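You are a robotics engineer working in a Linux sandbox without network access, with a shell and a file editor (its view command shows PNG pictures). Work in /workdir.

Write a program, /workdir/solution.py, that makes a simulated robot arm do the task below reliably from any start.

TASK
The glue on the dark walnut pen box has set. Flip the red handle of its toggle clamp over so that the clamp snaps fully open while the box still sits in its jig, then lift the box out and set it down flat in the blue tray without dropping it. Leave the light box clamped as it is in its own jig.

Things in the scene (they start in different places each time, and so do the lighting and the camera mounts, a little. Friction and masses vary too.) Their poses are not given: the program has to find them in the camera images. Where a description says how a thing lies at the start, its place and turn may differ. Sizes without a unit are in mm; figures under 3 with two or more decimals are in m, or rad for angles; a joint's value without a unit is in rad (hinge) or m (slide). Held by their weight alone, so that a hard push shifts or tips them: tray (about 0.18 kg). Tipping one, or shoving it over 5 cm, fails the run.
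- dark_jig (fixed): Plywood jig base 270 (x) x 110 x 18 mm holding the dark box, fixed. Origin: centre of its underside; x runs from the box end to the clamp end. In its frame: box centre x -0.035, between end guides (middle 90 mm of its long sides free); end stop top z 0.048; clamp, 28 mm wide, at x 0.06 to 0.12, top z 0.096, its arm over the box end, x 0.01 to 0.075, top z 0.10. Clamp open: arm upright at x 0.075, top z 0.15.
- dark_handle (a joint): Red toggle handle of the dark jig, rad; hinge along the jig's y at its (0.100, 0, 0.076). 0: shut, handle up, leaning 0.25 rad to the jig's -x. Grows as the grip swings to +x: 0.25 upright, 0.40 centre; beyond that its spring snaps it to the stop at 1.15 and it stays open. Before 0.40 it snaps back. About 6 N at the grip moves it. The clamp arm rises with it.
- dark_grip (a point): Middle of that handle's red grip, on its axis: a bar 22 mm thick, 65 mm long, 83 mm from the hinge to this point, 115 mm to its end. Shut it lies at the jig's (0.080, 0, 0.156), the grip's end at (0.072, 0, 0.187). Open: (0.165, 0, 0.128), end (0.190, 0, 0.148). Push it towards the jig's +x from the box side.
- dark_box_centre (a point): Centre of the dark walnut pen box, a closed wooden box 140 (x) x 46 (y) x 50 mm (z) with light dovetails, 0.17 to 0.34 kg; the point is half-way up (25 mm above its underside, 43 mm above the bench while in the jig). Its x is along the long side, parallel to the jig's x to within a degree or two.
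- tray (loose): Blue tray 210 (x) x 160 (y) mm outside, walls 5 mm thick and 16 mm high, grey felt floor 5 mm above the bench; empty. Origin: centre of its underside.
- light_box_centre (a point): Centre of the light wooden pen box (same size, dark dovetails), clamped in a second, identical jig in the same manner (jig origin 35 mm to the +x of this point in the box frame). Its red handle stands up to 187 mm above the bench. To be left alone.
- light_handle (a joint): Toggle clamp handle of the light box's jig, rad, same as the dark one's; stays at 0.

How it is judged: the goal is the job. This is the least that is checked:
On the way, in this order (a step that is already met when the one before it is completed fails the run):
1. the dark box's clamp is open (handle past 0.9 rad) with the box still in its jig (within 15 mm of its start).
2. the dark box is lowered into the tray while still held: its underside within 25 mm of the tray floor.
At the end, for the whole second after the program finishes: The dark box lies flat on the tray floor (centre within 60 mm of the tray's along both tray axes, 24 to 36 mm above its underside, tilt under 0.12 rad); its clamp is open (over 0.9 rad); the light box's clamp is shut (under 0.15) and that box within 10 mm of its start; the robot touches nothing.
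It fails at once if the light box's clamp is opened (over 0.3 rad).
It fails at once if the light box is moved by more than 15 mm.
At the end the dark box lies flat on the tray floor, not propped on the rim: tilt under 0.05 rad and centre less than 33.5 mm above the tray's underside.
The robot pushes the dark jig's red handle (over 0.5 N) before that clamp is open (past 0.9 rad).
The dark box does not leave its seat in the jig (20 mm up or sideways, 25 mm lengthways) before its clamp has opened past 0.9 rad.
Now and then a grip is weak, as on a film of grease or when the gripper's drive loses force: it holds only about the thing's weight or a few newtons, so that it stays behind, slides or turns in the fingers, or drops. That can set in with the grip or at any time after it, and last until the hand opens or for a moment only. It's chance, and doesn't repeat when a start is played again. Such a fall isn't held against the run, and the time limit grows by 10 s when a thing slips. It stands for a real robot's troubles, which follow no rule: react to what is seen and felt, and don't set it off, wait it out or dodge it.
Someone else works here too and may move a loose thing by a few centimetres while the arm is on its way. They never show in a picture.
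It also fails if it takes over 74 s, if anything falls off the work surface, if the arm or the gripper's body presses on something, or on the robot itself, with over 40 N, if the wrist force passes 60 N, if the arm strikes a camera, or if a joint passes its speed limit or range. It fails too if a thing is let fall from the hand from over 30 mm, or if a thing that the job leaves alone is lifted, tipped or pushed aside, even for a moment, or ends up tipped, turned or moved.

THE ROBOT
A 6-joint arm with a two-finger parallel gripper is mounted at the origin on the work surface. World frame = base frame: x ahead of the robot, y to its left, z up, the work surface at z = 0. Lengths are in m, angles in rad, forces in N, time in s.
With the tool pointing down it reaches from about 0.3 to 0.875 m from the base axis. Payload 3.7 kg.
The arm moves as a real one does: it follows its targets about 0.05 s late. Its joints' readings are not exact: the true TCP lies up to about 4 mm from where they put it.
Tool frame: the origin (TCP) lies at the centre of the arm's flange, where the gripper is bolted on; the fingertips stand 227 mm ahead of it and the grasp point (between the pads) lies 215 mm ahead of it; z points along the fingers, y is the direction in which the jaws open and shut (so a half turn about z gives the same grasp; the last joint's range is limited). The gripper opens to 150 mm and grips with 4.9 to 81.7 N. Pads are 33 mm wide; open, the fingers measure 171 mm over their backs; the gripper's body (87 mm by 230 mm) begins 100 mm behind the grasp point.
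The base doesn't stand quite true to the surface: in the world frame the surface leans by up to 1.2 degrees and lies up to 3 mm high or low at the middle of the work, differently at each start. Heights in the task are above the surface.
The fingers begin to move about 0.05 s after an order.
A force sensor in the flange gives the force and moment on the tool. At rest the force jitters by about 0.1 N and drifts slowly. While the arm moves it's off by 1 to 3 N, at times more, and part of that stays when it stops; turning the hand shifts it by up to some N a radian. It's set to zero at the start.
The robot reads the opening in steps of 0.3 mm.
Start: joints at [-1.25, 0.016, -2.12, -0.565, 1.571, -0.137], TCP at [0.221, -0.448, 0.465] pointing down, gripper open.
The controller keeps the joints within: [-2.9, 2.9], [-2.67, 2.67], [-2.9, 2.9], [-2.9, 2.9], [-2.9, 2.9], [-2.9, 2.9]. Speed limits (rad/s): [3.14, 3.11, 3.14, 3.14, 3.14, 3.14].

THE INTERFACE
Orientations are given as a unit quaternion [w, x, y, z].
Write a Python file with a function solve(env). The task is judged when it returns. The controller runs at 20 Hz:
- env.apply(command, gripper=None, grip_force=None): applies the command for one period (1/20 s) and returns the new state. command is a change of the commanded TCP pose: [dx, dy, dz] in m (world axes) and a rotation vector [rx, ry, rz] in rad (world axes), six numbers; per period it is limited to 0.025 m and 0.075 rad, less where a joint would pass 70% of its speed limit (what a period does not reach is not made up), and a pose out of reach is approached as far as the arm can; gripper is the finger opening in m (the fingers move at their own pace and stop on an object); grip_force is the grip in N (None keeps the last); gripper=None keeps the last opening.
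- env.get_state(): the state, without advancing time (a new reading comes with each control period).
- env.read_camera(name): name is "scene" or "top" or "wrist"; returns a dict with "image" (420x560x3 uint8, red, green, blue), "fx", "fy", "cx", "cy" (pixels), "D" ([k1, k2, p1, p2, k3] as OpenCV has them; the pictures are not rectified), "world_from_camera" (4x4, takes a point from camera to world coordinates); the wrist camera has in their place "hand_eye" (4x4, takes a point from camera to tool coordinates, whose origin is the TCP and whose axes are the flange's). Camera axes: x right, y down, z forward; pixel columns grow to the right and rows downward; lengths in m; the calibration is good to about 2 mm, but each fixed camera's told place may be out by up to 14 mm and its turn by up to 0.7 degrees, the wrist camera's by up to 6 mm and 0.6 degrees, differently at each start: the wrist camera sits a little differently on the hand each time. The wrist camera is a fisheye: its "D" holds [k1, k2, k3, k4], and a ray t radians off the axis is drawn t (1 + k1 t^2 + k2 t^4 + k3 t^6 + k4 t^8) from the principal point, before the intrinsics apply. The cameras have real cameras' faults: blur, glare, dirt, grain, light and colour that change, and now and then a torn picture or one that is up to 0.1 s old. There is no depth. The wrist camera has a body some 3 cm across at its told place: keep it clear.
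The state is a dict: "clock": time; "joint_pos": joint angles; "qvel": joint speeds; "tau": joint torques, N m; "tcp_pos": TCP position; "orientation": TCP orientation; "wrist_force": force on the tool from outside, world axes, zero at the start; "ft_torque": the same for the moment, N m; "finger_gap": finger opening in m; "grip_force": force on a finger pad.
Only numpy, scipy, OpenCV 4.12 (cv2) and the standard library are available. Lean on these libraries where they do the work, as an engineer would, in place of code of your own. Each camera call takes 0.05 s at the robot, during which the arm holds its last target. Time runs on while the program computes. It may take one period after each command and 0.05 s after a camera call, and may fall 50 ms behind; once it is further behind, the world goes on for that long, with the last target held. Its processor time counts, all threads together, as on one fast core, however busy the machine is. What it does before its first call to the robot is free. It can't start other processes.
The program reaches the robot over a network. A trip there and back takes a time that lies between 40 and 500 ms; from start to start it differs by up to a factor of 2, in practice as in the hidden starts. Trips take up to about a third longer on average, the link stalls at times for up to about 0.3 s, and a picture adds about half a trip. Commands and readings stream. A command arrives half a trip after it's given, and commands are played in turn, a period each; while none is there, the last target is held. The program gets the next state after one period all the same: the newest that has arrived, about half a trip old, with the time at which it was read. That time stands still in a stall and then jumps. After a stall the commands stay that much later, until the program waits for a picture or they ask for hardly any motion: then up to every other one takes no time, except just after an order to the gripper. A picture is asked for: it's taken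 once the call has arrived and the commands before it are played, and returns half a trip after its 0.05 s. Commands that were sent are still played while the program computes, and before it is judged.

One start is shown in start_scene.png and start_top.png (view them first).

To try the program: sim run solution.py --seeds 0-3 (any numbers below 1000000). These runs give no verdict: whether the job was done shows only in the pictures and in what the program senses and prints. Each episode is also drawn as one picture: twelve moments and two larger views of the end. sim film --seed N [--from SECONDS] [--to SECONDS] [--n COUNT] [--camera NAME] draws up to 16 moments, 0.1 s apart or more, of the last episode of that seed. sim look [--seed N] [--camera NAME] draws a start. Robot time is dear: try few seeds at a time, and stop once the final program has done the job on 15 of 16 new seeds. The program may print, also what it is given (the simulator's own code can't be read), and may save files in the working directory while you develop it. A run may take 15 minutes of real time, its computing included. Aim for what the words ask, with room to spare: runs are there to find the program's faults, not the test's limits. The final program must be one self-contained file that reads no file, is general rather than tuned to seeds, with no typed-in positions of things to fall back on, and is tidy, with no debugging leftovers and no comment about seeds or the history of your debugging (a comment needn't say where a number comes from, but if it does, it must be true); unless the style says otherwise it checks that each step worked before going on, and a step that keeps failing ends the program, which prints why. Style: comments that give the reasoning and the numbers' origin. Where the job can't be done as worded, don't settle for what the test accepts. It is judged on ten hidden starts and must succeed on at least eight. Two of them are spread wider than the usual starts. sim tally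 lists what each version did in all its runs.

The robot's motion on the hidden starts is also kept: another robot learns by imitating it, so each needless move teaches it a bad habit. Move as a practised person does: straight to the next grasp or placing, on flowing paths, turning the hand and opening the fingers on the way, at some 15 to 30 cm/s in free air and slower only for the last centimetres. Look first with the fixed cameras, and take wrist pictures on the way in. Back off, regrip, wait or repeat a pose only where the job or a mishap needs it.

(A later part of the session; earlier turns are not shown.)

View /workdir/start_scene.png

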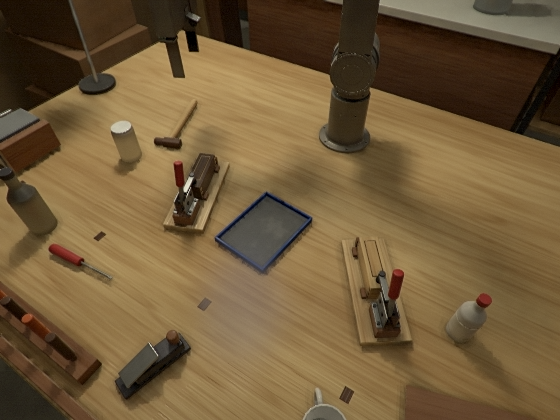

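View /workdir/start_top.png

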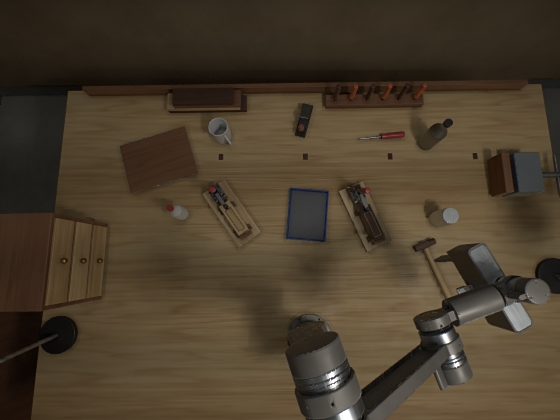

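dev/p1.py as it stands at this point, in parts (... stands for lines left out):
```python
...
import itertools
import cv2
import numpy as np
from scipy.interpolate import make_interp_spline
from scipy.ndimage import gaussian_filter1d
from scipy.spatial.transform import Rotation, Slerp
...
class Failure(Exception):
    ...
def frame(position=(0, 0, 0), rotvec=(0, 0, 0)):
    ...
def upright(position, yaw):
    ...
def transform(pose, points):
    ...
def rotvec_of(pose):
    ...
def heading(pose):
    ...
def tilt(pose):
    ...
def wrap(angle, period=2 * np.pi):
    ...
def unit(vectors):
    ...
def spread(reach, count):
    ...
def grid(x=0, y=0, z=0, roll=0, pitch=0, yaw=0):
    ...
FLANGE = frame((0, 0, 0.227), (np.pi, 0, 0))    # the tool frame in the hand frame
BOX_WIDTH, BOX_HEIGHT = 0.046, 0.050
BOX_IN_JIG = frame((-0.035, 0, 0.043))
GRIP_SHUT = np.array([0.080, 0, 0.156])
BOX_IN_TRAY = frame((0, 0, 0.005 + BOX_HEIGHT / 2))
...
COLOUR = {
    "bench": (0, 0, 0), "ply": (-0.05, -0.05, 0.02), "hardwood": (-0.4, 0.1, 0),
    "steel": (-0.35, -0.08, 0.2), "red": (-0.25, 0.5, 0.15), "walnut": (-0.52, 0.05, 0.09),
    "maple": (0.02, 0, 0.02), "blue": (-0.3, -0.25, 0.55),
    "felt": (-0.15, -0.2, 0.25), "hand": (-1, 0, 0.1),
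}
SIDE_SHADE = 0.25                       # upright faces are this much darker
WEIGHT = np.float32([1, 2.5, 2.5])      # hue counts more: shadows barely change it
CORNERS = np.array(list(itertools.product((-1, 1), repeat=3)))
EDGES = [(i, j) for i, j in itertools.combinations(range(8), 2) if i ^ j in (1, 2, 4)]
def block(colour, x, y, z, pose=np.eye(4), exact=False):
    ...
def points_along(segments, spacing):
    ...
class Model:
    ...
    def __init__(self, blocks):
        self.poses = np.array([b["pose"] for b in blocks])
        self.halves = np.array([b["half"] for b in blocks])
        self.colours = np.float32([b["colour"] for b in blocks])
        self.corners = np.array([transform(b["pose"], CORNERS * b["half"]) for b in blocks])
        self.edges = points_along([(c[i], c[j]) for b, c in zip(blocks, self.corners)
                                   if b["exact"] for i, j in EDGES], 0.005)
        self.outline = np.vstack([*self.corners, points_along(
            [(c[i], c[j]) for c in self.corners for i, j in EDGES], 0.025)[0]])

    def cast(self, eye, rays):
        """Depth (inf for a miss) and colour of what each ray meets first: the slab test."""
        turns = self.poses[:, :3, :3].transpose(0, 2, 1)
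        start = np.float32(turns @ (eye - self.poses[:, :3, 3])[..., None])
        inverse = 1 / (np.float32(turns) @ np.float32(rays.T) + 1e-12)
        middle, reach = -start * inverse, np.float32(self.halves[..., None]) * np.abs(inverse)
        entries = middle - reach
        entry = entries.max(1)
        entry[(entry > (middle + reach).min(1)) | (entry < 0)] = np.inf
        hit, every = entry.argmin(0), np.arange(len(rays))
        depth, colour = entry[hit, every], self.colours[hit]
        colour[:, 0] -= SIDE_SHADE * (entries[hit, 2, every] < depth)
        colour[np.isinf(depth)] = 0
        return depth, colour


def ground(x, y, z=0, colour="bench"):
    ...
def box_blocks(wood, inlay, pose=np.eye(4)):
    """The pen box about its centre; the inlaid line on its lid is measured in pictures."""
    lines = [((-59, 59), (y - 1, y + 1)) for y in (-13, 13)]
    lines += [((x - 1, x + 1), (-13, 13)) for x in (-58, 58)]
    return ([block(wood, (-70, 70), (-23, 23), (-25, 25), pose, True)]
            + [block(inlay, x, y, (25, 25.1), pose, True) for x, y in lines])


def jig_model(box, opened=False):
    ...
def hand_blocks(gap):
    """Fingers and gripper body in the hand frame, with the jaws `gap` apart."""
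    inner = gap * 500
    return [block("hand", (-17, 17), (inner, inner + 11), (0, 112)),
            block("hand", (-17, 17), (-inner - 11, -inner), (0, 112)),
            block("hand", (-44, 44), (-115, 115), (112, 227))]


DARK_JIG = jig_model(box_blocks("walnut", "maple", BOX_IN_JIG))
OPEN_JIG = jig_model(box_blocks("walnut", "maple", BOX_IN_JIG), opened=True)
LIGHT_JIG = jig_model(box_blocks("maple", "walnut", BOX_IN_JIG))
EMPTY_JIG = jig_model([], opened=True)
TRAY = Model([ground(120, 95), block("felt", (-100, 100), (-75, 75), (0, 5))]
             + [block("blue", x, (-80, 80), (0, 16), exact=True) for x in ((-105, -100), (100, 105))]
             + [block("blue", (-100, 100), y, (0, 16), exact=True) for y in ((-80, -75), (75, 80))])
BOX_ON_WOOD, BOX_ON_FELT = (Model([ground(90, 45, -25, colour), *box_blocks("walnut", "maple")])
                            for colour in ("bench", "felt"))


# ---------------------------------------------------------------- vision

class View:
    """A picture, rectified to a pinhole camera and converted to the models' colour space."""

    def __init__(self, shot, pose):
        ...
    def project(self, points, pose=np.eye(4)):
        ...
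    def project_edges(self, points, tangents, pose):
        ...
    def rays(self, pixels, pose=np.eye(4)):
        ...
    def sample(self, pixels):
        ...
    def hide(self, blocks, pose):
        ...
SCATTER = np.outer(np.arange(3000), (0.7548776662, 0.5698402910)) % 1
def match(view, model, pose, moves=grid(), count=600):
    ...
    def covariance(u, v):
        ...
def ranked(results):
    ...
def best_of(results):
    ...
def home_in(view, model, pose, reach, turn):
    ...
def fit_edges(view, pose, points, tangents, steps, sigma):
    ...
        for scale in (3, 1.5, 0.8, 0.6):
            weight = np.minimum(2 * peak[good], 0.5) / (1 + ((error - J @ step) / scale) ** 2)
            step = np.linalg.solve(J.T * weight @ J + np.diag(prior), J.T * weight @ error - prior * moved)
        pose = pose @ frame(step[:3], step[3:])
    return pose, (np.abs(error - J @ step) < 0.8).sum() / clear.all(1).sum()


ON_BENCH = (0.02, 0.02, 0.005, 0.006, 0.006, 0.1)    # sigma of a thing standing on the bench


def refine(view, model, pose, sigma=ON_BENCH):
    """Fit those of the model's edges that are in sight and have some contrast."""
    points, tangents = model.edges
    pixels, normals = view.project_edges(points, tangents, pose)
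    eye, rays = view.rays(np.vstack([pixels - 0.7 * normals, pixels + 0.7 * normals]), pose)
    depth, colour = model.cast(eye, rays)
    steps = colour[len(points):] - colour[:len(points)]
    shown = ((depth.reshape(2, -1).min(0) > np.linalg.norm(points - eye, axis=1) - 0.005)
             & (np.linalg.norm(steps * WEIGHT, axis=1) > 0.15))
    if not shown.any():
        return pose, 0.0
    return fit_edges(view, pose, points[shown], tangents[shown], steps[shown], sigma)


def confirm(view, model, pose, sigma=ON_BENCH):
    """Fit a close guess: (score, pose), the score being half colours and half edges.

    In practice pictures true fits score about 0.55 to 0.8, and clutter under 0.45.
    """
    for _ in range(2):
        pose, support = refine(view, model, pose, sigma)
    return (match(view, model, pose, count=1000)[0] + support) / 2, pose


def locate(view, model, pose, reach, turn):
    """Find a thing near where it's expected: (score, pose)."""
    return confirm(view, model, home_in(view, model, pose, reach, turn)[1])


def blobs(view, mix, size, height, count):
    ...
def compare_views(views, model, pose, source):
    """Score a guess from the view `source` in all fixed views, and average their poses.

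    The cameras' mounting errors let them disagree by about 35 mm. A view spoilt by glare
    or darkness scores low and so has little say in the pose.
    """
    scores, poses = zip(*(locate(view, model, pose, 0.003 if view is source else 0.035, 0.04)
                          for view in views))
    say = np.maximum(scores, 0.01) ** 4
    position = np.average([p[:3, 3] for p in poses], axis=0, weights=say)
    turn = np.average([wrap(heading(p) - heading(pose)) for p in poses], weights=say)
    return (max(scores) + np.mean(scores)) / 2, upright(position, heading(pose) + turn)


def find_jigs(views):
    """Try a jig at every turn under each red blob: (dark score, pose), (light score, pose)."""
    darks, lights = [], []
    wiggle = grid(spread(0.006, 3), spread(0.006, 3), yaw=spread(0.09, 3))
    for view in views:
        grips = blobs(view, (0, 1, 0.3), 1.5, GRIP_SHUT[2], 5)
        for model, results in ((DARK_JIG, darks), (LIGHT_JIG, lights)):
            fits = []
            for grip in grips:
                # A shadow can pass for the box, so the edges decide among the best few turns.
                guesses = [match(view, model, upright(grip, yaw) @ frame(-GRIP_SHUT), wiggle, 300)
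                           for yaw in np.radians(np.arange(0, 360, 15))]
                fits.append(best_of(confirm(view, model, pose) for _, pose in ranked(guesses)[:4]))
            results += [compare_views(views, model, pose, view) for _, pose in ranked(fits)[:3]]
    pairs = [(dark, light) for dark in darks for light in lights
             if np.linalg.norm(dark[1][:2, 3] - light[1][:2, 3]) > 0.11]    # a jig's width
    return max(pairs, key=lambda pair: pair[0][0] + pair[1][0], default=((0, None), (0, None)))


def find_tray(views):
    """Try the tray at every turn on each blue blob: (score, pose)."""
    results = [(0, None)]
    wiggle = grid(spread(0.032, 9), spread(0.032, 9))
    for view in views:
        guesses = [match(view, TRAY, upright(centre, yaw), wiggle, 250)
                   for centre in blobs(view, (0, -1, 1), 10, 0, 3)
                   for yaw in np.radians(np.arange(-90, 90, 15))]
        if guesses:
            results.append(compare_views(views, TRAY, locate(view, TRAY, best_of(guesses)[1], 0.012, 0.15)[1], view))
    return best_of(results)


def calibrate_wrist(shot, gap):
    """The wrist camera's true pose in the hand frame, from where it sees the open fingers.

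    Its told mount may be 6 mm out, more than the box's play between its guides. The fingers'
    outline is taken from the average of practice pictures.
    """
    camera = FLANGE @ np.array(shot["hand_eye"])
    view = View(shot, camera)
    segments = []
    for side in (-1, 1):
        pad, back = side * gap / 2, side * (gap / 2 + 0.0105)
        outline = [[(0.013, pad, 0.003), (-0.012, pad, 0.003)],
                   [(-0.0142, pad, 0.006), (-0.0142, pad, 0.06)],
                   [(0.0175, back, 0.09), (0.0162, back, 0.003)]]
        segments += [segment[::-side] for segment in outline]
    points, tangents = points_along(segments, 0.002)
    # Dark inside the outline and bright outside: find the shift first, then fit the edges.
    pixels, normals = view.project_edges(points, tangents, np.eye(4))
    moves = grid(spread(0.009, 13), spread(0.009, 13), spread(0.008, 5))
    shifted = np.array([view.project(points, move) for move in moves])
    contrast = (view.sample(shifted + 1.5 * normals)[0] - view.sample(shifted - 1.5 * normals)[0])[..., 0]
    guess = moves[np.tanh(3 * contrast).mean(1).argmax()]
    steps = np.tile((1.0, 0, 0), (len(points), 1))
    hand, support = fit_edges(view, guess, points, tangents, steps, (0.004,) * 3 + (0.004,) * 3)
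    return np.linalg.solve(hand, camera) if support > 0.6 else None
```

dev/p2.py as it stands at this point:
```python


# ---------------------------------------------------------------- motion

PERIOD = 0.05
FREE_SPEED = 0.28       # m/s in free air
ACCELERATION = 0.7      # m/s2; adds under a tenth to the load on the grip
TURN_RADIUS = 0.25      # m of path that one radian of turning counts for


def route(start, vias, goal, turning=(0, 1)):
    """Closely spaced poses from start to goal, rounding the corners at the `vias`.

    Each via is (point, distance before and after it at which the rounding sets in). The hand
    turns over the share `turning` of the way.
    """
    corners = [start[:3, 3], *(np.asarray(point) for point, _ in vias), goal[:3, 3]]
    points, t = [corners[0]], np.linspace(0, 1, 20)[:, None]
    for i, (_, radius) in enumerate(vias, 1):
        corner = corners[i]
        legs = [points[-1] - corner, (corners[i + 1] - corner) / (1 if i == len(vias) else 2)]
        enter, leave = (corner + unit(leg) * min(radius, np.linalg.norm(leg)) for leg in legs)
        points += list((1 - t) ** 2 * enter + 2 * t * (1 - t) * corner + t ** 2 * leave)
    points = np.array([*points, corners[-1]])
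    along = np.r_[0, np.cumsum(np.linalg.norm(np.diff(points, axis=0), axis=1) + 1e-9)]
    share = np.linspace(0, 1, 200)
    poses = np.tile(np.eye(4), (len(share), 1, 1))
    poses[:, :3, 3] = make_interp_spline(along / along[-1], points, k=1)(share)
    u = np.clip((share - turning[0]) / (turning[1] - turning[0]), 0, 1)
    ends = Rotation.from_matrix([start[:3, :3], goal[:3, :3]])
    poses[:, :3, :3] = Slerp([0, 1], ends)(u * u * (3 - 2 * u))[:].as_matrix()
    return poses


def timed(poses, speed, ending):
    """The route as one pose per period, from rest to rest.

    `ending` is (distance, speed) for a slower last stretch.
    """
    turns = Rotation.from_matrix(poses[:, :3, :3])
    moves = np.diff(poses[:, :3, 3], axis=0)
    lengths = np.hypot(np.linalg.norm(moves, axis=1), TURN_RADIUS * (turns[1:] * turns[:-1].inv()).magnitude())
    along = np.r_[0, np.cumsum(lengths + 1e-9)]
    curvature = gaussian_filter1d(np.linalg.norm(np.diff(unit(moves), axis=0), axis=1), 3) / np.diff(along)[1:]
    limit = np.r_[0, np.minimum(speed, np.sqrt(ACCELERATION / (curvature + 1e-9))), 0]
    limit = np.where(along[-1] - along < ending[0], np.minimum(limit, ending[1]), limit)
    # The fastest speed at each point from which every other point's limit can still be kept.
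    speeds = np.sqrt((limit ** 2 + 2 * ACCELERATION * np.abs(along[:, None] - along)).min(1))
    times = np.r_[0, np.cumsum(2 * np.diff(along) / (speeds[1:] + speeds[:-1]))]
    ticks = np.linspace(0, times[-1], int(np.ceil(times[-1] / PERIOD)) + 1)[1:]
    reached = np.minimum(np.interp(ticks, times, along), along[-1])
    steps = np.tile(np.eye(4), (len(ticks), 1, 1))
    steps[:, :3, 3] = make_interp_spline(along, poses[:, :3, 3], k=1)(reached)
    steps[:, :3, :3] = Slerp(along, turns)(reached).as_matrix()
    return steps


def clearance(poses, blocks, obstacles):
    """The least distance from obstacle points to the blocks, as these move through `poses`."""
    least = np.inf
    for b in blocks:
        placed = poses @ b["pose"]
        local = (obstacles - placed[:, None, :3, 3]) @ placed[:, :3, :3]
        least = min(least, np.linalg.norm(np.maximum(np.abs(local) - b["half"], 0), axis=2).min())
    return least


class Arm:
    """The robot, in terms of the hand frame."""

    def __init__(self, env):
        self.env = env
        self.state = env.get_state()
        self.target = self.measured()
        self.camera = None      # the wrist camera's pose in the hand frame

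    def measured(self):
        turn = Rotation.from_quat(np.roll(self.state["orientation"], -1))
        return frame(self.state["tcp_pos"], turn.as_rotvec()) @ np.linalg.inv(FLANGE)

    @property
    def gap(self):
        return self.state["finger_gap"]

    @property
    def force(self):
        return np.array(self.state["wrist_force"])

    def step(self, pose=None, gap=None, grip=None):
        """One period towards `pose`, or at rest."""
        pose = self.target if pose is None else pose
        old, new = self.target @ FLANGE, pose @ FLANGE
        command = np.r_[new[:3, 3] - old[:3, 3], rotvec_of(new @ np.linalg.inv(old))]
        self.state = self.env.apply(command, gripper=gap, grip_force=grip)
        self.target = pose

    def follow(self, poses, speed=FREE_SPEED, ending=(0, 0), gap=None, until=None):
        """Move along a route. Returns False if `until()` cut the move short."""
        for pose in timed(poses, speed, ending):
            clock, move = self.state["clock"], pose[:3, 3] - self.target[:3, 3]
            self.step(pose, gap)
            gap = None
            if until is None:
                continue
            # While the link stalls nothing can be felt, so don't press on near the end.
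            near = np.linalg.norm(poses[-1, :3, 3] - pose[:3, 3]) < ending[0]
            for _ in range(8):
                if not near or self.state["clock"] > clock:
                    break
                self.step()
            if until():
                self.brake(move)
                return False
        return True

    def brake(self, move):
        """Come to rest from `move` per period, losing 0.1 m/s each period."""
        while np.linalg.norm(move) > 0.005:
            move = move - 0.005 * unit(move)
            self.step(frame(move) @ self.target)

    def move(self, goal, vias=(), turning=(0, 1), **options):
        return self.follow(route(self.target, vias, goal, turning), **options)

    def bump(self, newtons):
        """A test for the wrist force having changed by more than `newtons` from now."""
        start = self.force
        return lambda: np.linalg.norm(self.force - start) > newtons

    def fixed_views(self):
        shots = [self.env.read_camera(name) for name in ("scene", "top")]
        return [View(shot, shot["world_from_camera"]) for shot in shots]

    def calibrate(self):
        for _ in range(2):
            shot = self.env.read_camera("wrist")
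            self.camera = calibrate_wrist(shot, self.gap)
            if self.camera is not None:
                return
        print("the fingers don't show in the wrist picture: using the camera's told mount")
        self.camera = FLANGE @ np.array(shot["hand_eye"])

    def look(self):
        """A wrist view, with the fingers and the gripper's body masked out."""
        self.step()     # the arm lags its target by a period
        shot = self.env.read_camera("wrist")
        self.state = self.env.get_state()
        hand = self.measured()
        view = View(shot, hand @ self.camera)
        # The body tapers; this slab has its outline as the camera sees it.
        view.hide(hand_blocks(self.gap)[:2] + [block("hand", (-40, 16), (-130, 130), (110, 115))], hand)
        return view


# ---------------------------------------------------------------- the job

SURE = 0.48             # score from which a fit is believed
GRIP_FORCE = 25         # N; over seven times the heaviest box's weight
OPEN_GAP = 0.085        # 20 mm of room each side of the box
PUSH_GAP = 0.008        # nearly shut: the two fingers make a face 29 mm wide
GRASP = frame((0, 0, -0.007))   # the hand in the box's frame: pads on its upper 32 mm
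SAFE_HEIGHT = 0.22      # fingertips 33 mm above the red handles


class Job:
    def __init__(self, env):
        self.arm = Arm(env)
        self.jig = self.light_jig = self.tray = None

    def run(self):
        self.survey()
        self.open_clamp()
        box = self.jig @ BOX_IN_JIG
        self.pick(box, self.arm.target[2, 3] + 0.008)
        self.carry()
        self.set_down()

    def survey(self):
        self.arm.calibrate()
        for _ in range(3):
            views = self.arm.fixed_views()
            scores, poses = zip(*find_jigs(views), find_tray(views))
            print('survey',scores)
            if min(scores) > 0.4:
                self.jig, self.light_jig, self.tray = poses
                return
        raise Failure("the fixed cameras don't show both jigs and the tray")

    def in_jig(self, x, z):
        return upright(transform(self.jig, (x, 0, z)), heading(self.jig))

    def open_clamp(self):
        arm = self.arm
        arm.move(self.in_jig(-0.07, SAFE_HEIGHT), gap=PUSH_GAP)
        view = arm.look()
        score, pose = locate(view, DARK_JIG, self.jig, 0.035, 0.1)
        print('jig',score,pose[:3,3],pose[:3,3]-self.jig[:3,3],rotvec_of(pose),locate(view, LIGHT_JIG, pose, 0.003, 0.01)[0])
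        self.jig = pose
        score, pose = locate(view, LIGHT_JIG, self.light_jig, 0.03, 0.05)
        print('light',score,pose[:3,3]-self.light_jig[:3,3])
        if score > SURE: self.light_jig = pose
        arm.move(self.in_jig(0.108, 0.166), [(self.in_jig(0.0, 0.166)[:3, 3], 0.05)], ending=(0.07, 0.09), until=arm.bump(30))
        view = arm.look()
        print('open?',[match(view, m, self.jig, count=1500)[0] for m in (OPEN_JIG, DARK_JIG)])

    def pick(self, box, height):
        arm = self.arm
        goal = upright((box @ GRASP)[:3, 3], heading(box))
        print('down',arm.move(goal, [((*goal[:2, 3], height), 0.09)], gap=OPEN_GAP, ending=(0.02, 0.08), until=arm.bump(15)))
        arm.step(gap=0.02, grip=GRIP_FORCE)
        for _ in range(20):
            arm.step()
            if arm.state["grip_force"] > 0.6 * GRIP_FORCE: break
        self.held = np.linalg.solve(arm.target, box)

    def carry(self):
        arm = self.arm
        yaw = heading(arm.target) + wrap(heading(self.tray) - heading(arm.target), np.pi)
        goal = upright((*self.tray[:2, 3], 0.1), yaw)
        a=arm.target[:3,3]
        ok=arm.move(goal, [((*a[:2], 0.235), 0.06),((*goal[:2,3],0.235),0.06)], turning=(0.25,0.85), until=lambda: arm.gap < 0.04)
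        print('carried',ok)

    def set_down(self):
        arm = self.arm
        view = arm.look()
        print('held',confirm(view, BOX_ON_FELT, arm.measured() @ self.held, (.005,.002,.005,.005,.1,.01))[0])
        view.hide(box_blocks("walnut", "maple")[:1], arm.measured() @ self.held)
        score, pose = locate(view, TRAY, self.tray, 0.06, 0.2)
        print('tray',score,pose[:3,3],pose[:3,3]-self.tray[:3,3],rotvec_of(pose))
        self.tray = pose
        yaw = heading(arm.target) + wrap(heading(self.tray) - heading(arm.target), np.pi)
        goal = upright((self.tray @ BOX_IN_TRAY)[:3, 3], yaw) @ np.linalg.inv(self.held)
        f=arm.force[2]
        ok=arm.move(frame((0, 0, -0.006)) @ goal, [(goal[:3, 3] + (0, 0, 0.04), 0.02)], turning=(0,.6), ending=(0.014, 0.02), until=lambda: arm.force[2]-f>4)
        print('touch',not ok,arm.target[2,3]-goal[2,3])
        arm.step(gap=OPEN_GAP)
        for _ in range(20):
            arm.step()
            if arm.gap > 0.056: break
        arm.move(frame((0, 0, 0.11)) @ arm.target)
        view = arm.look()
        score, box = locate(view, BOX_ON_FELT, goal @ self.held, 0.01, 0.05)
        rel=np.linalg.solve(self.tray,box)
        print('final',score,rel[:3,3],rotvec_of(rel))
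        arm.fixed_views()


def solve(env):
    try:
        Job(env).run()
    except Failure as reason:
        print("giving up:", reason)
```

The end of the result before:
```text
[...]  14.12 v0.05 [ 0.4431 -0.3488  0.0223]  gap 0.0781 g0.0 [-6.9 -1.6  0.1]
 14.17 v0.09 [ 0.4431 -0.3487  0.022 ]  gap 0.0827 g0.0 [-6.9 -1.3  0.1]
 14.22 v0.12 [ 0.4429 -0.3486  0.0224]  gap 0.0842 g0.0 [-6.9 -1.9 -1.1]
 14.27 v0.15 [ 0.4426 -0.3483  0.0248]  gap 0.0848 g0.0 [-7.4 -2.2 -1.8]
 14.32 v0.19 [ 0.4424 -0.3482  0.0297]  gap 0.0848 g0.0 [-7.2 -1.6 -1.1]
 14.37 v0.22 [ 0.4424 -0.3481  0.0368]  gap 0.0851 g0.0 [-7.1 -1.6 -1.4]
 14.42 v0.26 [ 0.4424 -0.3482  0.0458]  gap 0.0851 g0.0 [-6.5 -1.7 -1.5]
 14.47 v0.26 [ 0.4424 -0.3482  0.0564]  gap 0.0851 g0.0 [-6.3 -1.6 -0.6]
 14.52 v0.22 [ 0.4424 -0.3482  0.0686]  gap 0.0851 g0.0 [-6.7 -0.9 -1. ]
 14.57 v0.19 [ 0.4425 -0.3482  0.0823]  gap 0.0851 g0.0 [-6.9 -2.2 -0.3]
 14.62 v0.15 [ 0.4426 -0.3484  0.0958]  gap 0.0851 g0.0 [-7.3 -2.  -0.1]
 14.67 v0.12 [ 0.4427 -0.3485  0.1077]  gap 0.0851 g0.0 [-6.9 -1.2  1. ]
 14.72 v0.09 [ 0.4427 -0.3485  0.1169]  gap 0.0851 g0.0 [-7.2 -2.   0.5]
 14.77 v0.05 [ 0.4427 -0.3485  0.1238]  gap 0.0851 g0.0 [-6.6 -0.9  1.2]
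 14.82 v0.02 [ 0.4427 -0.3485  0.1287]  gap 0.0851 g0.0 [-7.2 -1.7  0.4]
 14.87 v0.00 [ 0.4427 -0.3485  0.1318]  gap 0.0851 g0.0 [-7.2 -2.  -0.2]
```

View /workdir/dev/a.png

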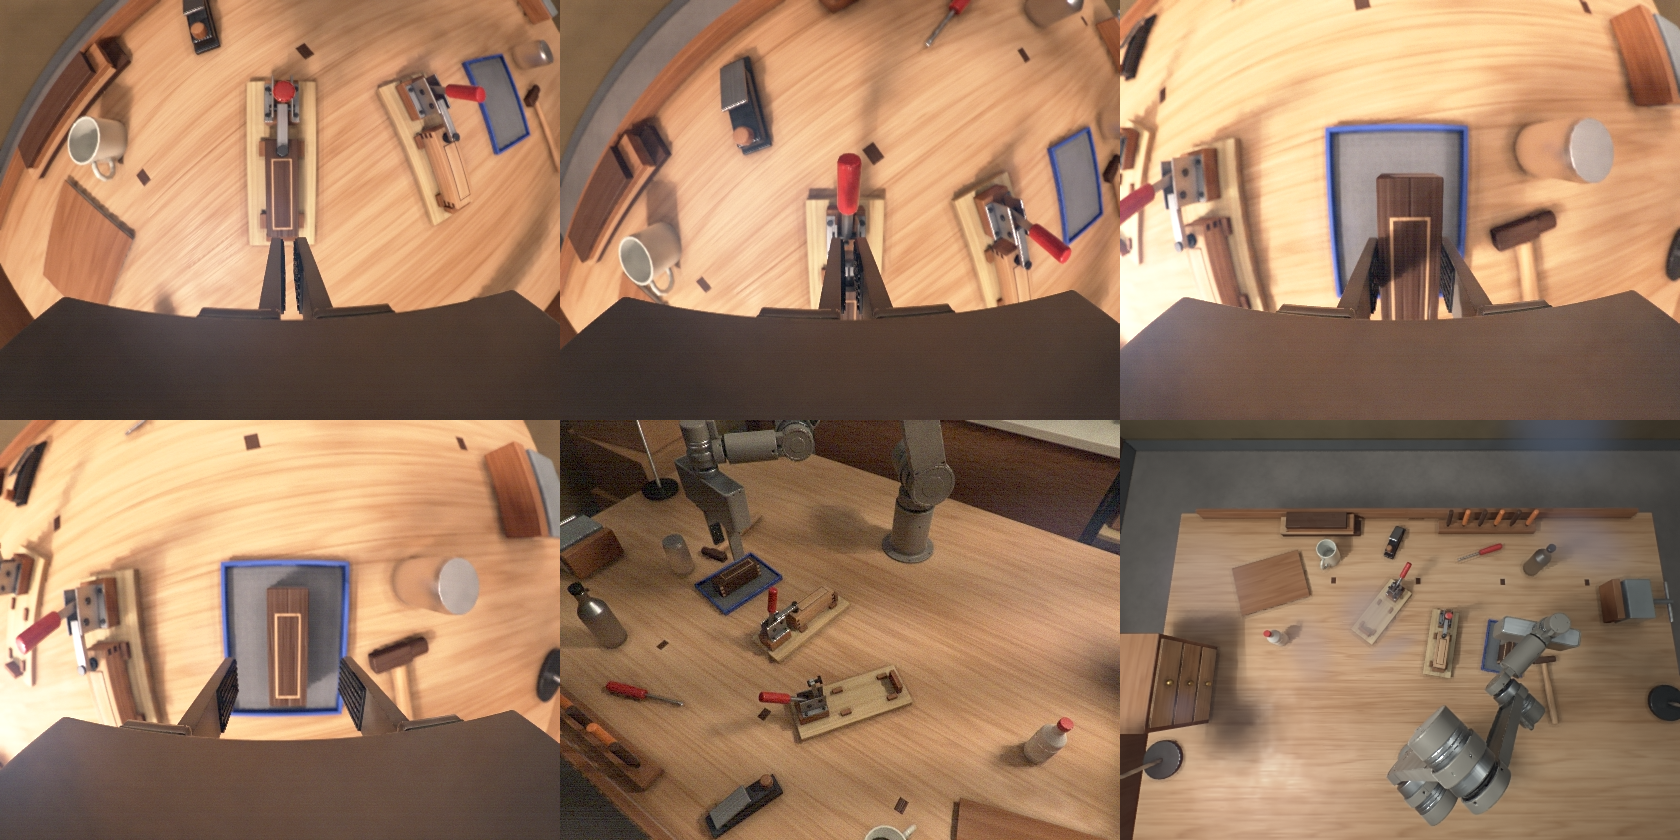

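```bash
cd /workdir; python3 - <<'E'
s=open('dev/p1.py').read()
def rep(a,b):
    global s
    assert a in s,a
    s=s.replace(a,b)
rep('''    lines = [((-59, 59), (y - 1, y + 1)) for y in (-13, 13)]
    lines += [((x - 1, x + 1), (-13, 13)) for x in (-58, 58)]''','''    lines = [((-59, 43), (y - 1, y + 1)) for y in (-13, 13)]
    lines += [((x - 1, x + 1), (-13, 13)) for x in (-58, 42)]''')
rep('''        self.outline = np.vstack([*self.corners, points_along(
            [(c[i], c[j]) for c in self.corners for i, j in EDGES], 0.025)[0]])
''','''        # Points to keep clear of; the first block is only background.
        self.outline = np.vstack([*self.corners[1:], points_along(
            [(c[i], c[j]) for c in self.corners[1:] for i, j in EDGES], 0.025)[0]])
''')
rep('''        colour[:, 0] -= SIDE_SHADE * (entries[hit, 2, every] < depth)
''','''        face = entries[hit, :, every].argmax(1)
        colour[:, 0] -= SIDE_SHADE * (np.abs(self.poses[hit, 2, face]) < 0.7)
''')
rep('''BOX_ON_WOOD, BOX_ON_FELT = (Model([ground(90, 45, -25, colour), *box_blocks("walnut", "maple")])
                            for colour in ("bench", "felt"))
''','''# The loose box by what it lies on and its quarter turns about its long axis (0: lid up).
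# Its frame is that of the way it lies: x along it and z through whichever face is up.
LOOSE_BOX = {(under, turns): Model([
    ground(90, 45, -25, under), *box_blocks("walnut", "maple", frame(rotvec=(turns * np.pi / 2, 0, 0)))])
    for under in ("bench", "felt") for turns in (0, 1, -1, 2)}
BOX_BLOCK = block("walnut", (-70, 70), (-25, 25), (-25, 25))    # covers it whichever way it lies
''')
rep('''ON_BENCH = (0.02, 0.02, 0.005, 0.006, 0.006, 0.1)    # sigma of a thing standing on the bench
''','''# How far a guessed pose may be out (x, y, z, roll, pitch, yaw).
ON_BENCH = (0.02, 0.02, 0.005, 0.006, 0.006, 0.1)
FROM_AFAR = (0.02, 0.02, 0.0005, 0.003, 0.003, 0.1)     # the fixed cameras can't tell heights
ANYHOW = (0.02, 0.02, 0.01, 0.1, 0.1, 0.1)
IN_HAND = (0.01, 0.002, 0.01, 0.005, 0.2, 0.01)         # the pads leave it x, z and pitch
''')
rep('def refine(view, model, pose, sigma=ON_BENCH):','def refine(view, model, pose, sigma):')
rep('def confirm(view, model, pose, sigma=ON_BENCH):','def confirm(view, model, pose, sigma):')
rep('def locate(view, model, pose, reach, turn):','def locate(view, model, pose, reach, turn, sigma=ON_BENCH):')
rep('home_in(view, model, pose, reach, turn)[1])','home_in(view, model, pose, reach, turn)[1], sigma)')
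rep('else 0.035, 0.04)','else 0.035, 0.04, FROM_AFAR)')
rep('''                fits.append(best_of(confirm(view, model, pose) for _, pose in ranked(guesses)[:4]))
''','''                fits += [best_of(confirm(view, model, pose, FROM_AFAR)
                                 for _, pose in ranked(guesses)[:4])]
''')
rep('''            results.append(compare_views(views, TRAY, locate(view, TRAY, best_of(guesses)[1], 0.012, 0.15)[1], view))
''','''            pose = home_in(view, TRAY, best_of(guesses)[1], 0.012, 0.15)[1]
            results.append(compare_views(views, TRAY, pose, view))
''')
rep('''def calibrate_wrist''','''def box_guesses(view, near, reach):
    """The few likeliest level poses of the loose box within `reach` of the point `near`."""
    tile = 0.04     # the box looks much the same from anywhere within this of one rendering
    rings = int(np.ceil((reach - tile) / (2 * tile)))
    offsets = np.arange(-rings, rings + 1) * 2 * tile
    wiggle = grid(spread(tile, 9), spread(tile, 9))
    guesses = [best_of(match(view, LOOSE_BOX["bench", 2], upright(near + (x, y, 0), yaw), wiggle, 200)
                       for yaw in np.radians(np.arange(0, 180, 15)))
               for x in offsets for y in offsets]
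    distinct = []
    for _, pose in ranked(guesses):
        if all(np.linalg.norm(pose[:3, 3] - other[:3, 3]) > 0.02 for other in distinct):
            distinct.append(pose)
    return distinct[:4]


def fit_box(view, pose, under):
    """Fit the loose box, which may lie raised, propped or rolled over: (score, pose, turns)."""
    plain = LOOSE_BOX[under, 2]
    for scale in (1, 0.5):
        pose = home_in(view, plain, pose, 0.012 * scale, 0.15 * scale)[1]
        # Changing its height along the line of sight keeps it in place in the picture.
        sight = unit(np.linalg.solve(pose, view.pose)[:3, 3])
        tilts = grid(roll=spread(0.3 * scale, 3), pitch=spread(0.4 * scale, 5))
        moves = np.vstack([frame(sight * rise * scale) @ tilts for rise in (-0.012, 0, 0.012, 0.03, 0.06)])
        leaning = match(view, plain, pose, moves)[1]
        pose = best_of(confirm(view, plain, p, ANYHOW) for p in (pose, leaning))[1]
    return best_of((*confirm(view, LOOSE_BOX[under, turns], pose @ upright((0, 0, 0), yaw), ANYHOW), turns)
                   for turns in (0, 1, -1, 2) for yaw in (0, np.pi))


def calibrate_wrist''')
open('dev/p1.py','w').write(s)

s=open('dev/p2.py').read()
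rep('(u * u * (3 - 2 * u))[:]','(u * u * (3 - 2 * u))')
rep('''        hand = self.measured()
        view''','''        hand = self.measured()
        if np.linalg.norm(hand[:3, 3] - self.target[:3, 3]) > 0.006:
            self.target = hand      # the controller cut a command short
        view''')
s=s[:s.index('# ---------------------------------------------------------------- the job')]
s+='''# ---------------------------------------------------------------- the job

SURE = 0.48             # score from which a fit is believed
GRIP_FORCE = 18         # N: five times the heaviest box's weight, yet it yields in a knock
OPEN_GAP = 0.085        # 20 mm of room each side of the box
PUSH_GAP = 0.008        # nearly shut: the two fingers make a face 29 mm wide
EMPTY_GAP = 0.040       # narrower than the box, so it's gone
GRASP_DEPTH = 0.007     # fingertips below the box's centre: the pads cover 32 mm of it
SAFE_HEIGHT = 0.22      # fingertips 33 mm above the red handles
LOW_HEIGHT = 0.105      # gripper body 30 mm above the red handles
INNER_RADIUS = 0.32     # the arm can't point down much nearer to its base


def above(pose, height):
    return upright((*pose[:2, 3], height), heading(pose))


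def shortfall(room, wanted):
    """Cost of having less room than wanted; a millimetre counts as 3 cm of detour."""
    return 30 * max(wanted - room, 0)


class Job:
    def __init__(self, env):
        self.arm = Arm(env)
        self.jig = self.light_jig = self.tray = None
        self.box = None     # where the box was last known to be
        self.turns = 0      # its quarter turns from lid up
        self.held = None    # its pose in the hand frame

    def run(self):
        self.arm.calibrate()
        self.survey()
        self.approach()
        self.open_clamp()
        self.box = self.jig @ BOX_IN_JIG
        for _ in range(5):
            placed = self.pick() and self.carry() and self.set_down()
            self.find_box()
            if placed and self.box_in_tray():
                print("done: the box lies in the tray")
                return
            print("the box isn't in place: picking it up again")
        raise Failure("the box couldn't be brought to the tray")

    # ---- finding things

    def survey(self):
        for _ in range(3):
            views = self.arm.fixed_views()
            scores, poses = zip(*find_jigs(views), find_tray(views))
            print('survey',np.array(scores))  #DEV
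            if min(scores) > 0.4:   # below SURE, as one of the two views may be spoilt
                self.jig, self.light_jig, self.tray = poses
                return
        raise Failure("the fixed cameras don't show both jigs and the tray")

    def update_tray(self, view, reach):
        """Look for the tray anew, as someone may have moved it."""
        score, pose = locate(view, TRAY, self.tray, reach, 0.25)
        print('tray %.2f'%score,pose[:3,3],pose[:3,3]-self.tray[:3,3])  #DEV
        if score > SURE:
            self.tray = pose
        return score > SURE

    def under(self, pose):
        x, y, _ = np.linalg.solve(self.tray, pose)[:3, 3]
        return "felt" if abs(x) < 0.105 and abs(y) < 0.08 else "bench"

    def search(self, view, near, reach):
        """The best fit of the loose box round a point, leaving out the light box."""
        light_box = (self.light_jig @ BOX_IN_JIG)[:3, 3]
        fits = [fit_box(view, pose, self.under(pose)) for pose in box_guesses(view, near, reach)]
        print('  fits',[(round(float(f[0]),2),f[2]) for f in fits])  #DEV
        return best_of([(0, None, 0)] + [fit for fit in fits if np.linalg.norm(fit[1][:3, 3] - light_box) > 0.035])

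    def find_box(self):
        """Find the box after it has left the hand, looking wider only if that's needed."""
        arm = self.arm
        near = np.array([*self.box[:2, 3], self.jig[2, 3] + 0.03])
        view = arm.look()
        fit = (*locate(view, LOOSE_BOX[self.under(self.box), self.turns], self.box, 0.012, 0.1), self.turns)
        print('box as expected %.2f'%fit[0])  #DEV
        for attempt in range(4):
            if fit[0] > SURE + 0.1 * (attempt == 0):
                _, self.box, self.turns = fit
                print('box %.2f'%fit[0],self.box[:3,3],Rotation.from_matrix(self.box[:3,:3]).as_euler('xyz'),self.turns)  #DEV
                view.hide([BOX_BLOCK], self.box)
                self.update_tray(view, 0.03)
                return
            if attempt == 2:
                found = best_of(self.search(fixed, near, 0.28) for fixed in arm.fixed_views())[1]
                near = near if found is None else np.array([*found[:2, 3], near[2]])
            if attempt < 3:
                # From behind and above, the fingers hide none of it.
                vantage = upright(near, heading(arm.target)) @ frame((-0.06, 0, SAFE_HEIGHT - 0.03))
                self.travel(vantage, SAFE_HEIGHT, gap=OPEN_GAP)
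                view = arm.look()
                fit = self.search(view, near, 0.12 if attempt == 0 else 0.2)
        raise Failure("the box can't be found")

    def box_in_tray(self):
        """Whether all of the box is within the walls, where it can only lie flat."""
        corners = transform(np.linalg.solve(self.tray, self.box), CORNERS * (0.07, 0.023, 0.025))
        return bool((np.abs(corners[:, :2]) < (0.098, 0.073)).all())

    # ---- keeping clear

    def crowding(self, poses, blocks, lowest=0.0):
        """The cost of passing near the parts of the jigs above the height `lowest`.

        The light jig gets the wider berth: it must not be touched and is less well known.
        """
        cost = 0
        for model, pose, wanted in ((EMPTY_JIG, self.jig, 0.015), (LIGHT_JIG, self.light_jig, 0.028)):
            points = transform(pose, model.outline[model.outline[:, 2] > lowest])
            cost += shortfall(clearance(poses, blocks, points), wanted)
        return cost

    def travel(self, goal, height, **options):
        """Move the empty hand to `goal`, rising to `height` first and going round the base."""
        start, end = self.arm.target[:3, 3], goal[:3, 3]
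        vias = [((*start[:2], height), 0.06)] if start[2] < height - 0.02 else []
        way = (end - start)[:2]
        share = np.clip(-start[:2] @ way / (way @ way + 1e-9), 0, 1)
        nearest = start[:2] + share * way
        if 0.15 < share < 0.85 and np.linalg.norm(nearest) < INNER_RADIUS:
            vias.append(((*(unit(nearest) * (INNER_RADIUS + 0.03)), max(height, end[2])), 0.2))
        self.arm.move(goal, vias, turning=(0.3 if start[2] < height - 0.02 else 0, 1), **options)

    # ---- the clamp

    def in_jig(self, x, z):
        return upright(transform(self.jig, (x, 0, z)), heading(self.jig))

    def approach(self):
        """Go to the start of the push and measure the jig from there, in full view."""
        arm = self.arm
        self.travel(self.in_jig(-0.07, SAFE_HEIGHT), SAFE_HEIGHT, gap=PUSH_GAP)
        for attempt in range(4):
            view = arm.look()
            score, pose = locate(view, DARK_JIG, self.jig, 0.03 + 0.02 * attempt, 0.1 + 0.1 * attempt)
            as_light, light_pose = confirm(view, LIGHT_JIG, pose, ON_BENCH)
            print('jig %.2f %.2f'%(score,as_light),pose[:3,3],pose[:3,3]-self.jig[:3,3])  #DEV
            if as_light > max(score, SURE):
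                print("this is the light box: going to the other jig")
                self.jig, self.light_jig = self.light_jig, light_pose
                self.travel(self.in_jig(-0.07, SAFE_HEIGHT), SAFE_HEIGHT)
            elif score > SURE:
                self.jig = pose
                score, pose = locate(view, LIGHT_JIG, self.light_jig, 0.02, 0.05)
                if score > SURE:
                    self.light_jig = pose
                return
        raise Failure("the wrist camera doesn't show the dark box in its jig")

    def open_clamp(self):
        """Push the handle over its centre with the edge of the fingers.

        At a height of 166 mm they overlap the handle by 21 mm and pass 16 mm above the rising
        clamp arm. They meet the handle at x = 45 mm and have it at its centre at 86 mm; at
        108 mm it's at about 0.6 rad, and the spring has taken over.
        """
        arm = self.arm
        for end, height in ((0.108, 0.166), (0.120, 0.161), (0.130, 0.158)):
            behind = self.in_jig(0, height)[:3, 3]
            arm.move(self.in_jig(end, height), [(behind, 0.05)], ending=(end - 0.038, 0.09), until=arm.bump(30))
            for _ in range(2):
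                view = arm.look()
                opened, shut = (match(view, model, self.jig, count=1500)[0] for model in (OPEN_JIG, DARK_JIG))
                print('open %.2f %.2f'%(opened,shut))  #DEV
                if opened > max(shut + 0.1, SURE):
                    return
            print("the clamp hasn't opened: pushing again")
            self.travel(self.in_jig(-0.07, SAFE_HEIGHT), SAFE_HEIGHT)
            self.approach()
        raise Failure("the clamp won't open")

    # ---- the box

    def choose_grasp(self):
        """The hand's pose and opening: across the box's middle, unless something is in the way."""
        box = self.box if tilt(self.box) > 0.08 else upright(self.box[:3, 3], heading(self.box))
        walls = transform(self.tray, TRAY.outline)
        options = []
        for yaw, x, depth, gap in itertools.product(
                (0, np.pi), (0, -0.02, 0.02), (GRASP_DEPTH, -0.003), (OPEN_GAP, 0.066)):
            hand = box @ upright((x, 0, -depth), yaw)
            turn = abs(wrap(heading(hand) - heading(self.arm.target)))
            if abs(wrap(heading(hand) - np.arctan2(hand[1, 3], hand[0, 3]))) > 2.2:
                continue    # too near the end of the last joint's range
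            cost = 0.1 * turn + 5 * abs(x) + 10 * (GRASP_DEPTH - depth) + 3 * (OPEN_GAP - gap)
            options.append((cost, hand, gap))
        best = (np.inf, None, None)
        for cost, hand, gap in sorted(options, key=lambda option: option[0]):
            if cost >= best[0]:
                break
            way_in, blocks = hand @ grid(z=(0, 0.03, 0.06)), hand_blocks(gap)
            cost += self.crowding(way_in, blocks) + shortfall(clearance(way_in, blocks, walls), 0.005)
            if cost < best[0]:
                best = (cost, hand, gap)
        print('grasp cost %.3f'%best[0],best[2],np.linalg.solve(box,best[1])[:3,3])  #DEV
        return best[1:]

    def pick(self):
        """Come down on the box, opening the fingers on the way, and grip it."""
        arm = self.arm
        goal, gap = self.choose_grasp()
        start = arm.target[:3, 3]
        # Back over the upright clamp arm, if coming from the push, and in along the fingers.
        over = transform(goal, (0, 0, max(start[2] + 0.008 - goal[2, 3], 0.06)))
        aside = np.linalg.norm(over[:2] - start[:2])
        vias = [(over, 0.09)] if aside > 0.02 else [(transform(goal, (0, 0, 0.045)), 0.01)]
        if not arm.move(goal, vias, turning=(0, 0.55), gap=gap, ending=(0.02, 0.08), until=arm.bump(15)):
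            print("the fingers met something on the way down")
            self.let_go()
            return False
        if not self.grip():
            print("the grip didn't take")
            self.let_go()
            return False
        self.held = np.linalg.solve(goal, self.box)
        if abs(wrap(heading(self.held))) > np.pi / 2:   # the model's x runs against the hand's
            self.held[:3, :3] = upright((0, 0, 0), np.pi)[:3, :3]
        else:
            self.held[:3, :3] = np.eye(3)
        return True

    def grip(self):
        """Shut the fingers, giving way sideways if one of them meets the box first."""
        arm = self.arm
        start, jaws = arm.force, arm.target[:3, 1]
        arm.step(gap=EMPTY_GAP - 0.01, grip=GRIP_FORCE)
        for _ in range(30):
            push = (arm.force - start) @ jaws
            if arm.gap < EMPTY_GAP:
                return False
            if arm.state["grip_force"] > 0.6 * GRIP_FORCE and arm.gap < BOX_HEIGHT + 0.003 and abs(push) < 8:
                return True
            arm.step(frame(jaws * 4e-5 * push * (abs(push) > 4)) @ arm.target)
        return False

    def let_go(self):
        """Open the fingers and, once they're off the box, rise to where it can be seen."""
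        arm = self.arm
        arm.step(gap=OPEN_GAP)
        for _ in range(15):
            if arm.gap > BOX_HEIGHT + 0.004:
                break
            arm.step()
        arm.move(above(arm.target, max(arm.target[2, 3], self.box[2, 3] + 0.1)), turning=(0.4, 1))

    def dropped(self):
        return self.arm.gap < EMPTY_GAP

    def note_loss(self, resting):
        """The box has slipped out: it's either still at `resting` or below the hand."""
        print("the box slipped out of the fingers")
        last = self.arm.measured() @ self.held
        self.box = resting if np.linalg.norm((last - resting)[:2, 3]) < 0.03 else above(last, resting[2, 3])
        self.let_go()

    def load(self):
        """The blocks of the hand with the box in it."""
        return hand_blocks(BOX_WIDTH) + [{**BOX_BLOCK, "pose": self.held}]

    def choose_place(self):
        """The box's pose in the tray: in the middle, unless the gripper would crowd a handle."""
        now = heading(self.arm.target @ self.held)
        yaw = now + wrap(heading(self.tray) - now, np.pi)
        middle = upright((self.tray @ BOX_IN_TRAY)[:3, 3], yaw)
        best = (np.inf, None)
        for y, turn in itertools.product((0, -0.012, 0.012, -0.024, 0.024), (0, -0.2, 0.2)):
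            cost, place = 2 * abs(y) + 0.3 * abs(turn), middle @ upright((0, y, 0), turn)
            if cost < best[0]:
                way_in = place @ grid(z=(0, 0.04)) @ np.linalg.inv(self.held)
                cost += self.crowding(way_in, hand_blocks(OPEN_GAP))
                if cost < best[0]:
                    best = (cost, place)
        print('place cost %.3f'%best[0],np.linalg.solve(self.tray,best[1])[:3,3])  #DEV
        return best[1]

    def carry(self):
        """Lift the box and bring it over the tray, as low and as straight as the jigs allow."""
        arm = self.arm
        floor, start = max(self.jig[2, 3], self.tray[2, 3]), arm.target[:3, 3]
        goal = above(self.choose_place() @ np.linalg.inv(self.held), floor + LOW_HEIGHT)
        way = (goal[:3, 3] - start)[:2]
        length, across = np.linalg.norm(way), unit(way)[::-1] * (-1, 1)
        # A fall from low down is gentler, so height costs twice its length.
        options = sorted((2 * height + np.hypot(length, 2 * bow) - length, height, bow)
                         for height in (LOW_HEIGHT, 0.125, 0.155, 0.24) for bow in spread(0.16, 9))
        best = (np.inf, None)
        for cost, height, bow in options:
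            if cost >= best[0]:
                break
            z = max(floor + height, start[2] + 0.06)
            vias = [((*start[:2], z), z - start[2] - 0.03)]     # 30 mm straight up clears the end stop
            if abs(bow) > 0.01:
                vias.append(((*(start[:2] + way / 2 + bow * across), z), 0.2))
            if z > goal[2, 3] + 0.03:
                vias.append(((*goal[:2, 3], z), 0.06))
            poses = route(arm.target, vias, goal, (min(0.6, 0.06 / (length + 0.07)), 0.95))
            inmost = np.linalg.norm(poses[:, :2, 3], axis=1)
            cost += (self.crowding(poses[::6], self.load(), lowest=0.055)
                     + shortfall(inmost.min(), min(INNER_RADIUS, inmost[0], inmost[-1])))
            if cost < best[0]:
                best = (cost, poses)
                dbg=height,bow  #DEV
        print('carry cost %.3f'%best[0],dbg)  #DEV
        knocked = arm.bump(25)
        if arm.follow(best[1], until=lambda: self.dropped() or knocked()):
            return True
        if not self.dropped():
            raise Failure("the box caught on something on its way to the tray")
        self.note_loss(self.box)
        return False

    def check_hold(self, view):
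        """Measure whether the box has slid or turned in the fingers."""
        hand, model = self.arm.measured(), LOOSE_BOX["felt", self.turns]
        expected = hand @ self.held
        slips = grid(x=spread(0.012, 3), z=np.linspace(-0.03, 0, 7), pitch=spread(0.6, 13))
        score, pose = best_of(confirm(view, model, guess, IN_HAND)
                              for guess in (expected, match(view, model, expected, slips)[1]))
        change = np.linalg.solve(expected, pose)
        print('hold %.2f'%score,change[:3,3],rotvec_of(change))  #DEV
        if score > SURE and (np.linalg.norm(change[:3, 3]) > 0.004 or tilt(change) > 0.05):
            print("the box has shifted in the fingers: allowing for that")
            self.held = np.linalg.solve(hand, pose)

    def set_down(self):
        """Lower the box until the tray's floor is felt, and let go."""
        arm = self.arm
        for attempt in range(3):
            view = arm.look()
            if self.dropped():
                self.note_loss(self.choose_place())
                return False
            self.check_hold(view)
            view.hide([BOX_BLOCK], arm.measured() @ self.held)
            if self.update_tray(view, 0.06 + 0.03 * attempt):
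                break
        else:
            raise Failure("the wrist camera doesn't show the tray")
        self.box = self.choose_place()
        goal = self.box @ np.linalg.inv(self.held)
        # The floor's height is known to about 3 mm, so creep from 6 mm above it to 7 mm below.
        weight = arm.force[2]
        touched = not arm.move(frame((0, 0, -0.007)) @ goal, [(goal[:3, 3] + (0, 0, 0.04), 0.02)],
                               turning=(0, 0.6), ending=(0.013, 0.018),
                               until=lambda: arm.force[2] - weight > 5 or self.dropped())
        print('touch',touched,arm.measured()[2,3]-goal[2,3])  #DEV
        if self.dropped():
            self.note_loss(self.box)
            return False
        if touched:     # take back the commands that were still on their way
            arm.step(frame((0, 0, np.clip(arm.measured()[2, 3] - arm.target[2, 3], 0, 0.01))) @ arm.target,
                     gap=OPEN_GAP)
        self.let_go()
        return True


def solve(env):
    try:
        Job(env).run()
    except Failure as reason:
        print("giving up:", reason)
'''
open('dev/p2.py','w').write(s)
E
cat > dev/mk.sh <<'E'
cd /workdir; cat dev/p1.py dev/p2.py > dev/sol.py; cat dev/sol.py dev/rec.py > dev/run.py; grep -v '#DEV' dev/sol.py > solution.py
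E
sh dev/mk.sh;  sim run dev/run.py --seeds 2-7
```

```text
seed 2: ran (14.72 s, 1.63 s of it while the program computed)
  peaks (forces smoothed over 0.04 s; joint_speed as a share of its limit): {'wrist_N': 26.32, 'joint_speed': 0.34}; upsets: ['tray was moved 19 mm at 9.7 s']
  printed:
    survey [0.6751 0.6917 0.6534]
    jig 0.73 0.46 [ 0.4608 -0.324  -0.0061] [-0.0078 -0.0151 -0.0061]
    open 0.85 0.35
    grasp cost 0.000 0.085 [-0.     0.    -0.007]
    place cost 0.000 [-0.    0.    0.03]
    carry cost 0.210 (0.105, np.float64(0.0))
    hold 0.73 [-0.002  -0.0001  0.0017] [-0.0001  0.0241 -0.0056]
    tray 0.87 [0.3903 0.2878 0.0033] [ 0.0151 -0.0153  0.0034]
    place cost 0.000 [-0.   -0.    0.03]
    touch True -0.001042587164292376
    box as expected 0.72
    box 0.72 [0.3906 0.2879 0.0289] [-0.0002 -0.0009 -0.1461] 0
    tray 0.67 [0.389  0.2875 0.0053] [-0.0012 -0.0004  0.002 ]
    done: the box lies in the tray
    log 61835
seed 3: ran (14.14 s, 1.64 s of it while the program computed)
  peaks (forces smoothed over 0.04 s; joint_speed as a share of its limit): {'wrist_N': 23.28, 'joint_speed': 0.43}; upsets: ['tray was moved 25 mm at 2.9 s']
  printed:
    survey [0.7004 0.7369 0.6178]
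    jig 0.71 0.42 [ 0.4641 -0.0889 -0.0028] [-0.0038 -0.0035 -0.0027]
    open 0.78 0.28
    grasp cost 0.000 0.085 [ 0.     0.    -0.007]
    place cost 0.000 [0.   0.   0.03]
    carry cost 0.225 (0.105, np.float64(-0.04000000000000001))
    hold 0.81 [-0.0013 -0.0001 -0.0001] [-0.      0.016   0.0018]
    tray 0.76 [ 0.4714 -0.2541 -0.0002] [-0.0124  0.0282 -0.0001]
    place cost 0.000 [-0.   -0.    0.03]
    touch True -0.0017154386894833347
    box as expected 0.80
    box 0.80 [ 0.4722 -0.2551  0.0238] [-0.0003 -0.0031  0.0112] 0
    tray 0.75 [ 0.4717 -0.2531 -0.0036] [ 0.0003  0.001  -0.0034]
    done: the box lies in the tray
    log 54615
seed 4: ran (15.07 s, 1.64 s of it while the program computed)
  peaks (forces smoothed over 0.04 s; joint_speed as a share of its limit): {'wrist_N': 11.0, 'joint_speed': 0.33}
  printed:
    survey [0.6826 0.7709 0.7587]
    jig 0.75 0.40 [ 0.486  -0.2698  0.0059] [0.0151 0.0051 0.0058]
    open 0.87 0.30
    grasp cost 0.000 0.085 [-0.     0.    -0.007]
    place cost 0.000 [0.   0.   0.03]
    carry cost 0.480 (0.24, np.float64(0.0))
    hold 0.93 [-0.0014  0.0001  0.0002] [0.0001 0.019  0.0021]
    tray 0.89 [0.6463 0.227  0.0032] [0.0127 0.0043 0.0031]
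    place cost 0.000 [-0.   -0.    0.03]
    touch True -0.0002503729427432086
    box as expected 0.84
    box 0.84 [0.6458 0.227  0.0311] [ 0.0002 -0.0012 -0.0034] 0
    tray 0.83 [0.6458 0.2268 0.0026] [-0.0004 -0.0002 -0.0005]
    done: the box lies in the tray
    log 84665
seed 5: ran (16.19 s, 1.56 s of it while the program computed)
  peaks (forces smoothed over 0.04 s; joint_speed as a share of its limit): {'wrist_N': 19.63, 'joint_speed': 0.35}
  printed:
    survey [0.603  0.7328 0.7753]
    jig 0.67 0.46 [0.3502 0.3654 0.0063] [0.0012 0.0049 0.0062]
    open 0.83 0.35
    grasp cost 0.000 0.085 [ 0.     0.    -0.007]
    place cost 0.000 [-0.    0.    0.03]
    carry cost 0.330 (0.105, np.float64(-0.16))
    hold 0.84 [-0.0014 -0.0005  0.0001] [ 0.0002  0.0209 -0.0029]
    tray 0.85 [0.5742 0.1148 0.0022] [0.0037 0.0069 0.0023]
    place cost 0.000 [-0.    0.    0.03]
    touch True -0.00011255987927352717
    box as expected 0.81
    box 0.81 [0.5756 0.1142 0.0293] [ 0.      0.0002 -0.116 ] 0
    tray 0.87 [0.5735 0.1147 0.0024] [-0.0007 -0.0001  0.0003]
    done: the box lies in the tray
    log 39396
seed 6: ran (13.15 s, 1.55 s of it while the program computed)
  peaks (forces smoothed over 0.04 s; joint_speed as a share of its limit): {'wrist_N': 17.23, 'joint_speed': 0.3}
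  printed:
    survey [0.7444 0.7067 0.7999]
    jig 0.68 0.42 [ 0.5052 -0.3006  0.0071] [-0.0069  0.0032  0.0068]
    open 0.77 0.48
    grasp cost 0.000 0.085 [-0.     0.    -0.007]
    place cost 0.000 [0.   0.   0.03]
    carry cost 0.210 (0.105, np.float64(0.0))
    hold 0.82 [-0.0018  0.0003 -0.0019] [-0.      0.0476 -0.0029]
    tray 0.91 [ 0.5717 -0.011   0.0028] [-0.0019  0.0026  0.003 ]
    place cost 0.000 [0.   0.   0.03]
    touch True 0.003706690140943214
    box as expected 0.76
    box 0.76 [ 0.5732 -0.0114  0.0308] [ 0.     -0.0003 -0.0983] 0
    tray 0.89 [ 0.5712 -0.0109  0.0029] [-0.0004  0.0001  0.    ]
    done: the box lies in the tray
    log 58376
seed 7: ran (16.02 s, 1.52 s of it while the program computed)
  peaks (forces smoothed over 0.04 s; joint_speed as a share of its limit): {'wrist_N': 16.14, 'joint_speed': 0.36}
  printed:
    survey [0.6944 0.7577 0.6784]
    jig 0.64 0.51 [0.4742 0.1927 0.0031] [ 0.0091 -0.0034  0.0028]
    open 0.86 0.28
    grasp cost 0.000 0.085 [-0.     0.    -0.007]
    place cost 0.000 [0.   0.   0.03]
    carry cost 0.304 (0.125, np.float64(-0.12))
    hold 0.92 [-0.0008 -0.      0.0021] [0.0001 0.0242 0.0038]
    tray 0.89 [ 0.5447 -0.2964 -0.0011] [ 0.0063 -0.0031 -0.0008]
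    place cost 0.000 [ 0.   -0.    0.03]
    touch True -0.002434584368880985
    box as expected 0.74
    box 0.74 [ 0.5456 -0.298   0.0254] [-0.0005 -0.0018 -0.0859] 0
    tray 0.81 [ 0.5441 -0.2959 -0.002 ] [-0.0007  0.0005 -0.0009]
    done: the box lies in the tray
    log 37091
seed 2 drawn, picture: /workdir/pics/film_27_2.png
seed 3 drawn, picture: /workdir/pics/film_27_3.png
seed 4 drawn, picture: /workdir/pics/film_27_4.png
seed 5 drawn, picture: /workdir/pics/film_27_5.png
seed 6 drawn, picture: /workdir/pics/film_27_6.png
seed 7 drawn, picture: /workdir/pics/film_27_7.png
6 run
```

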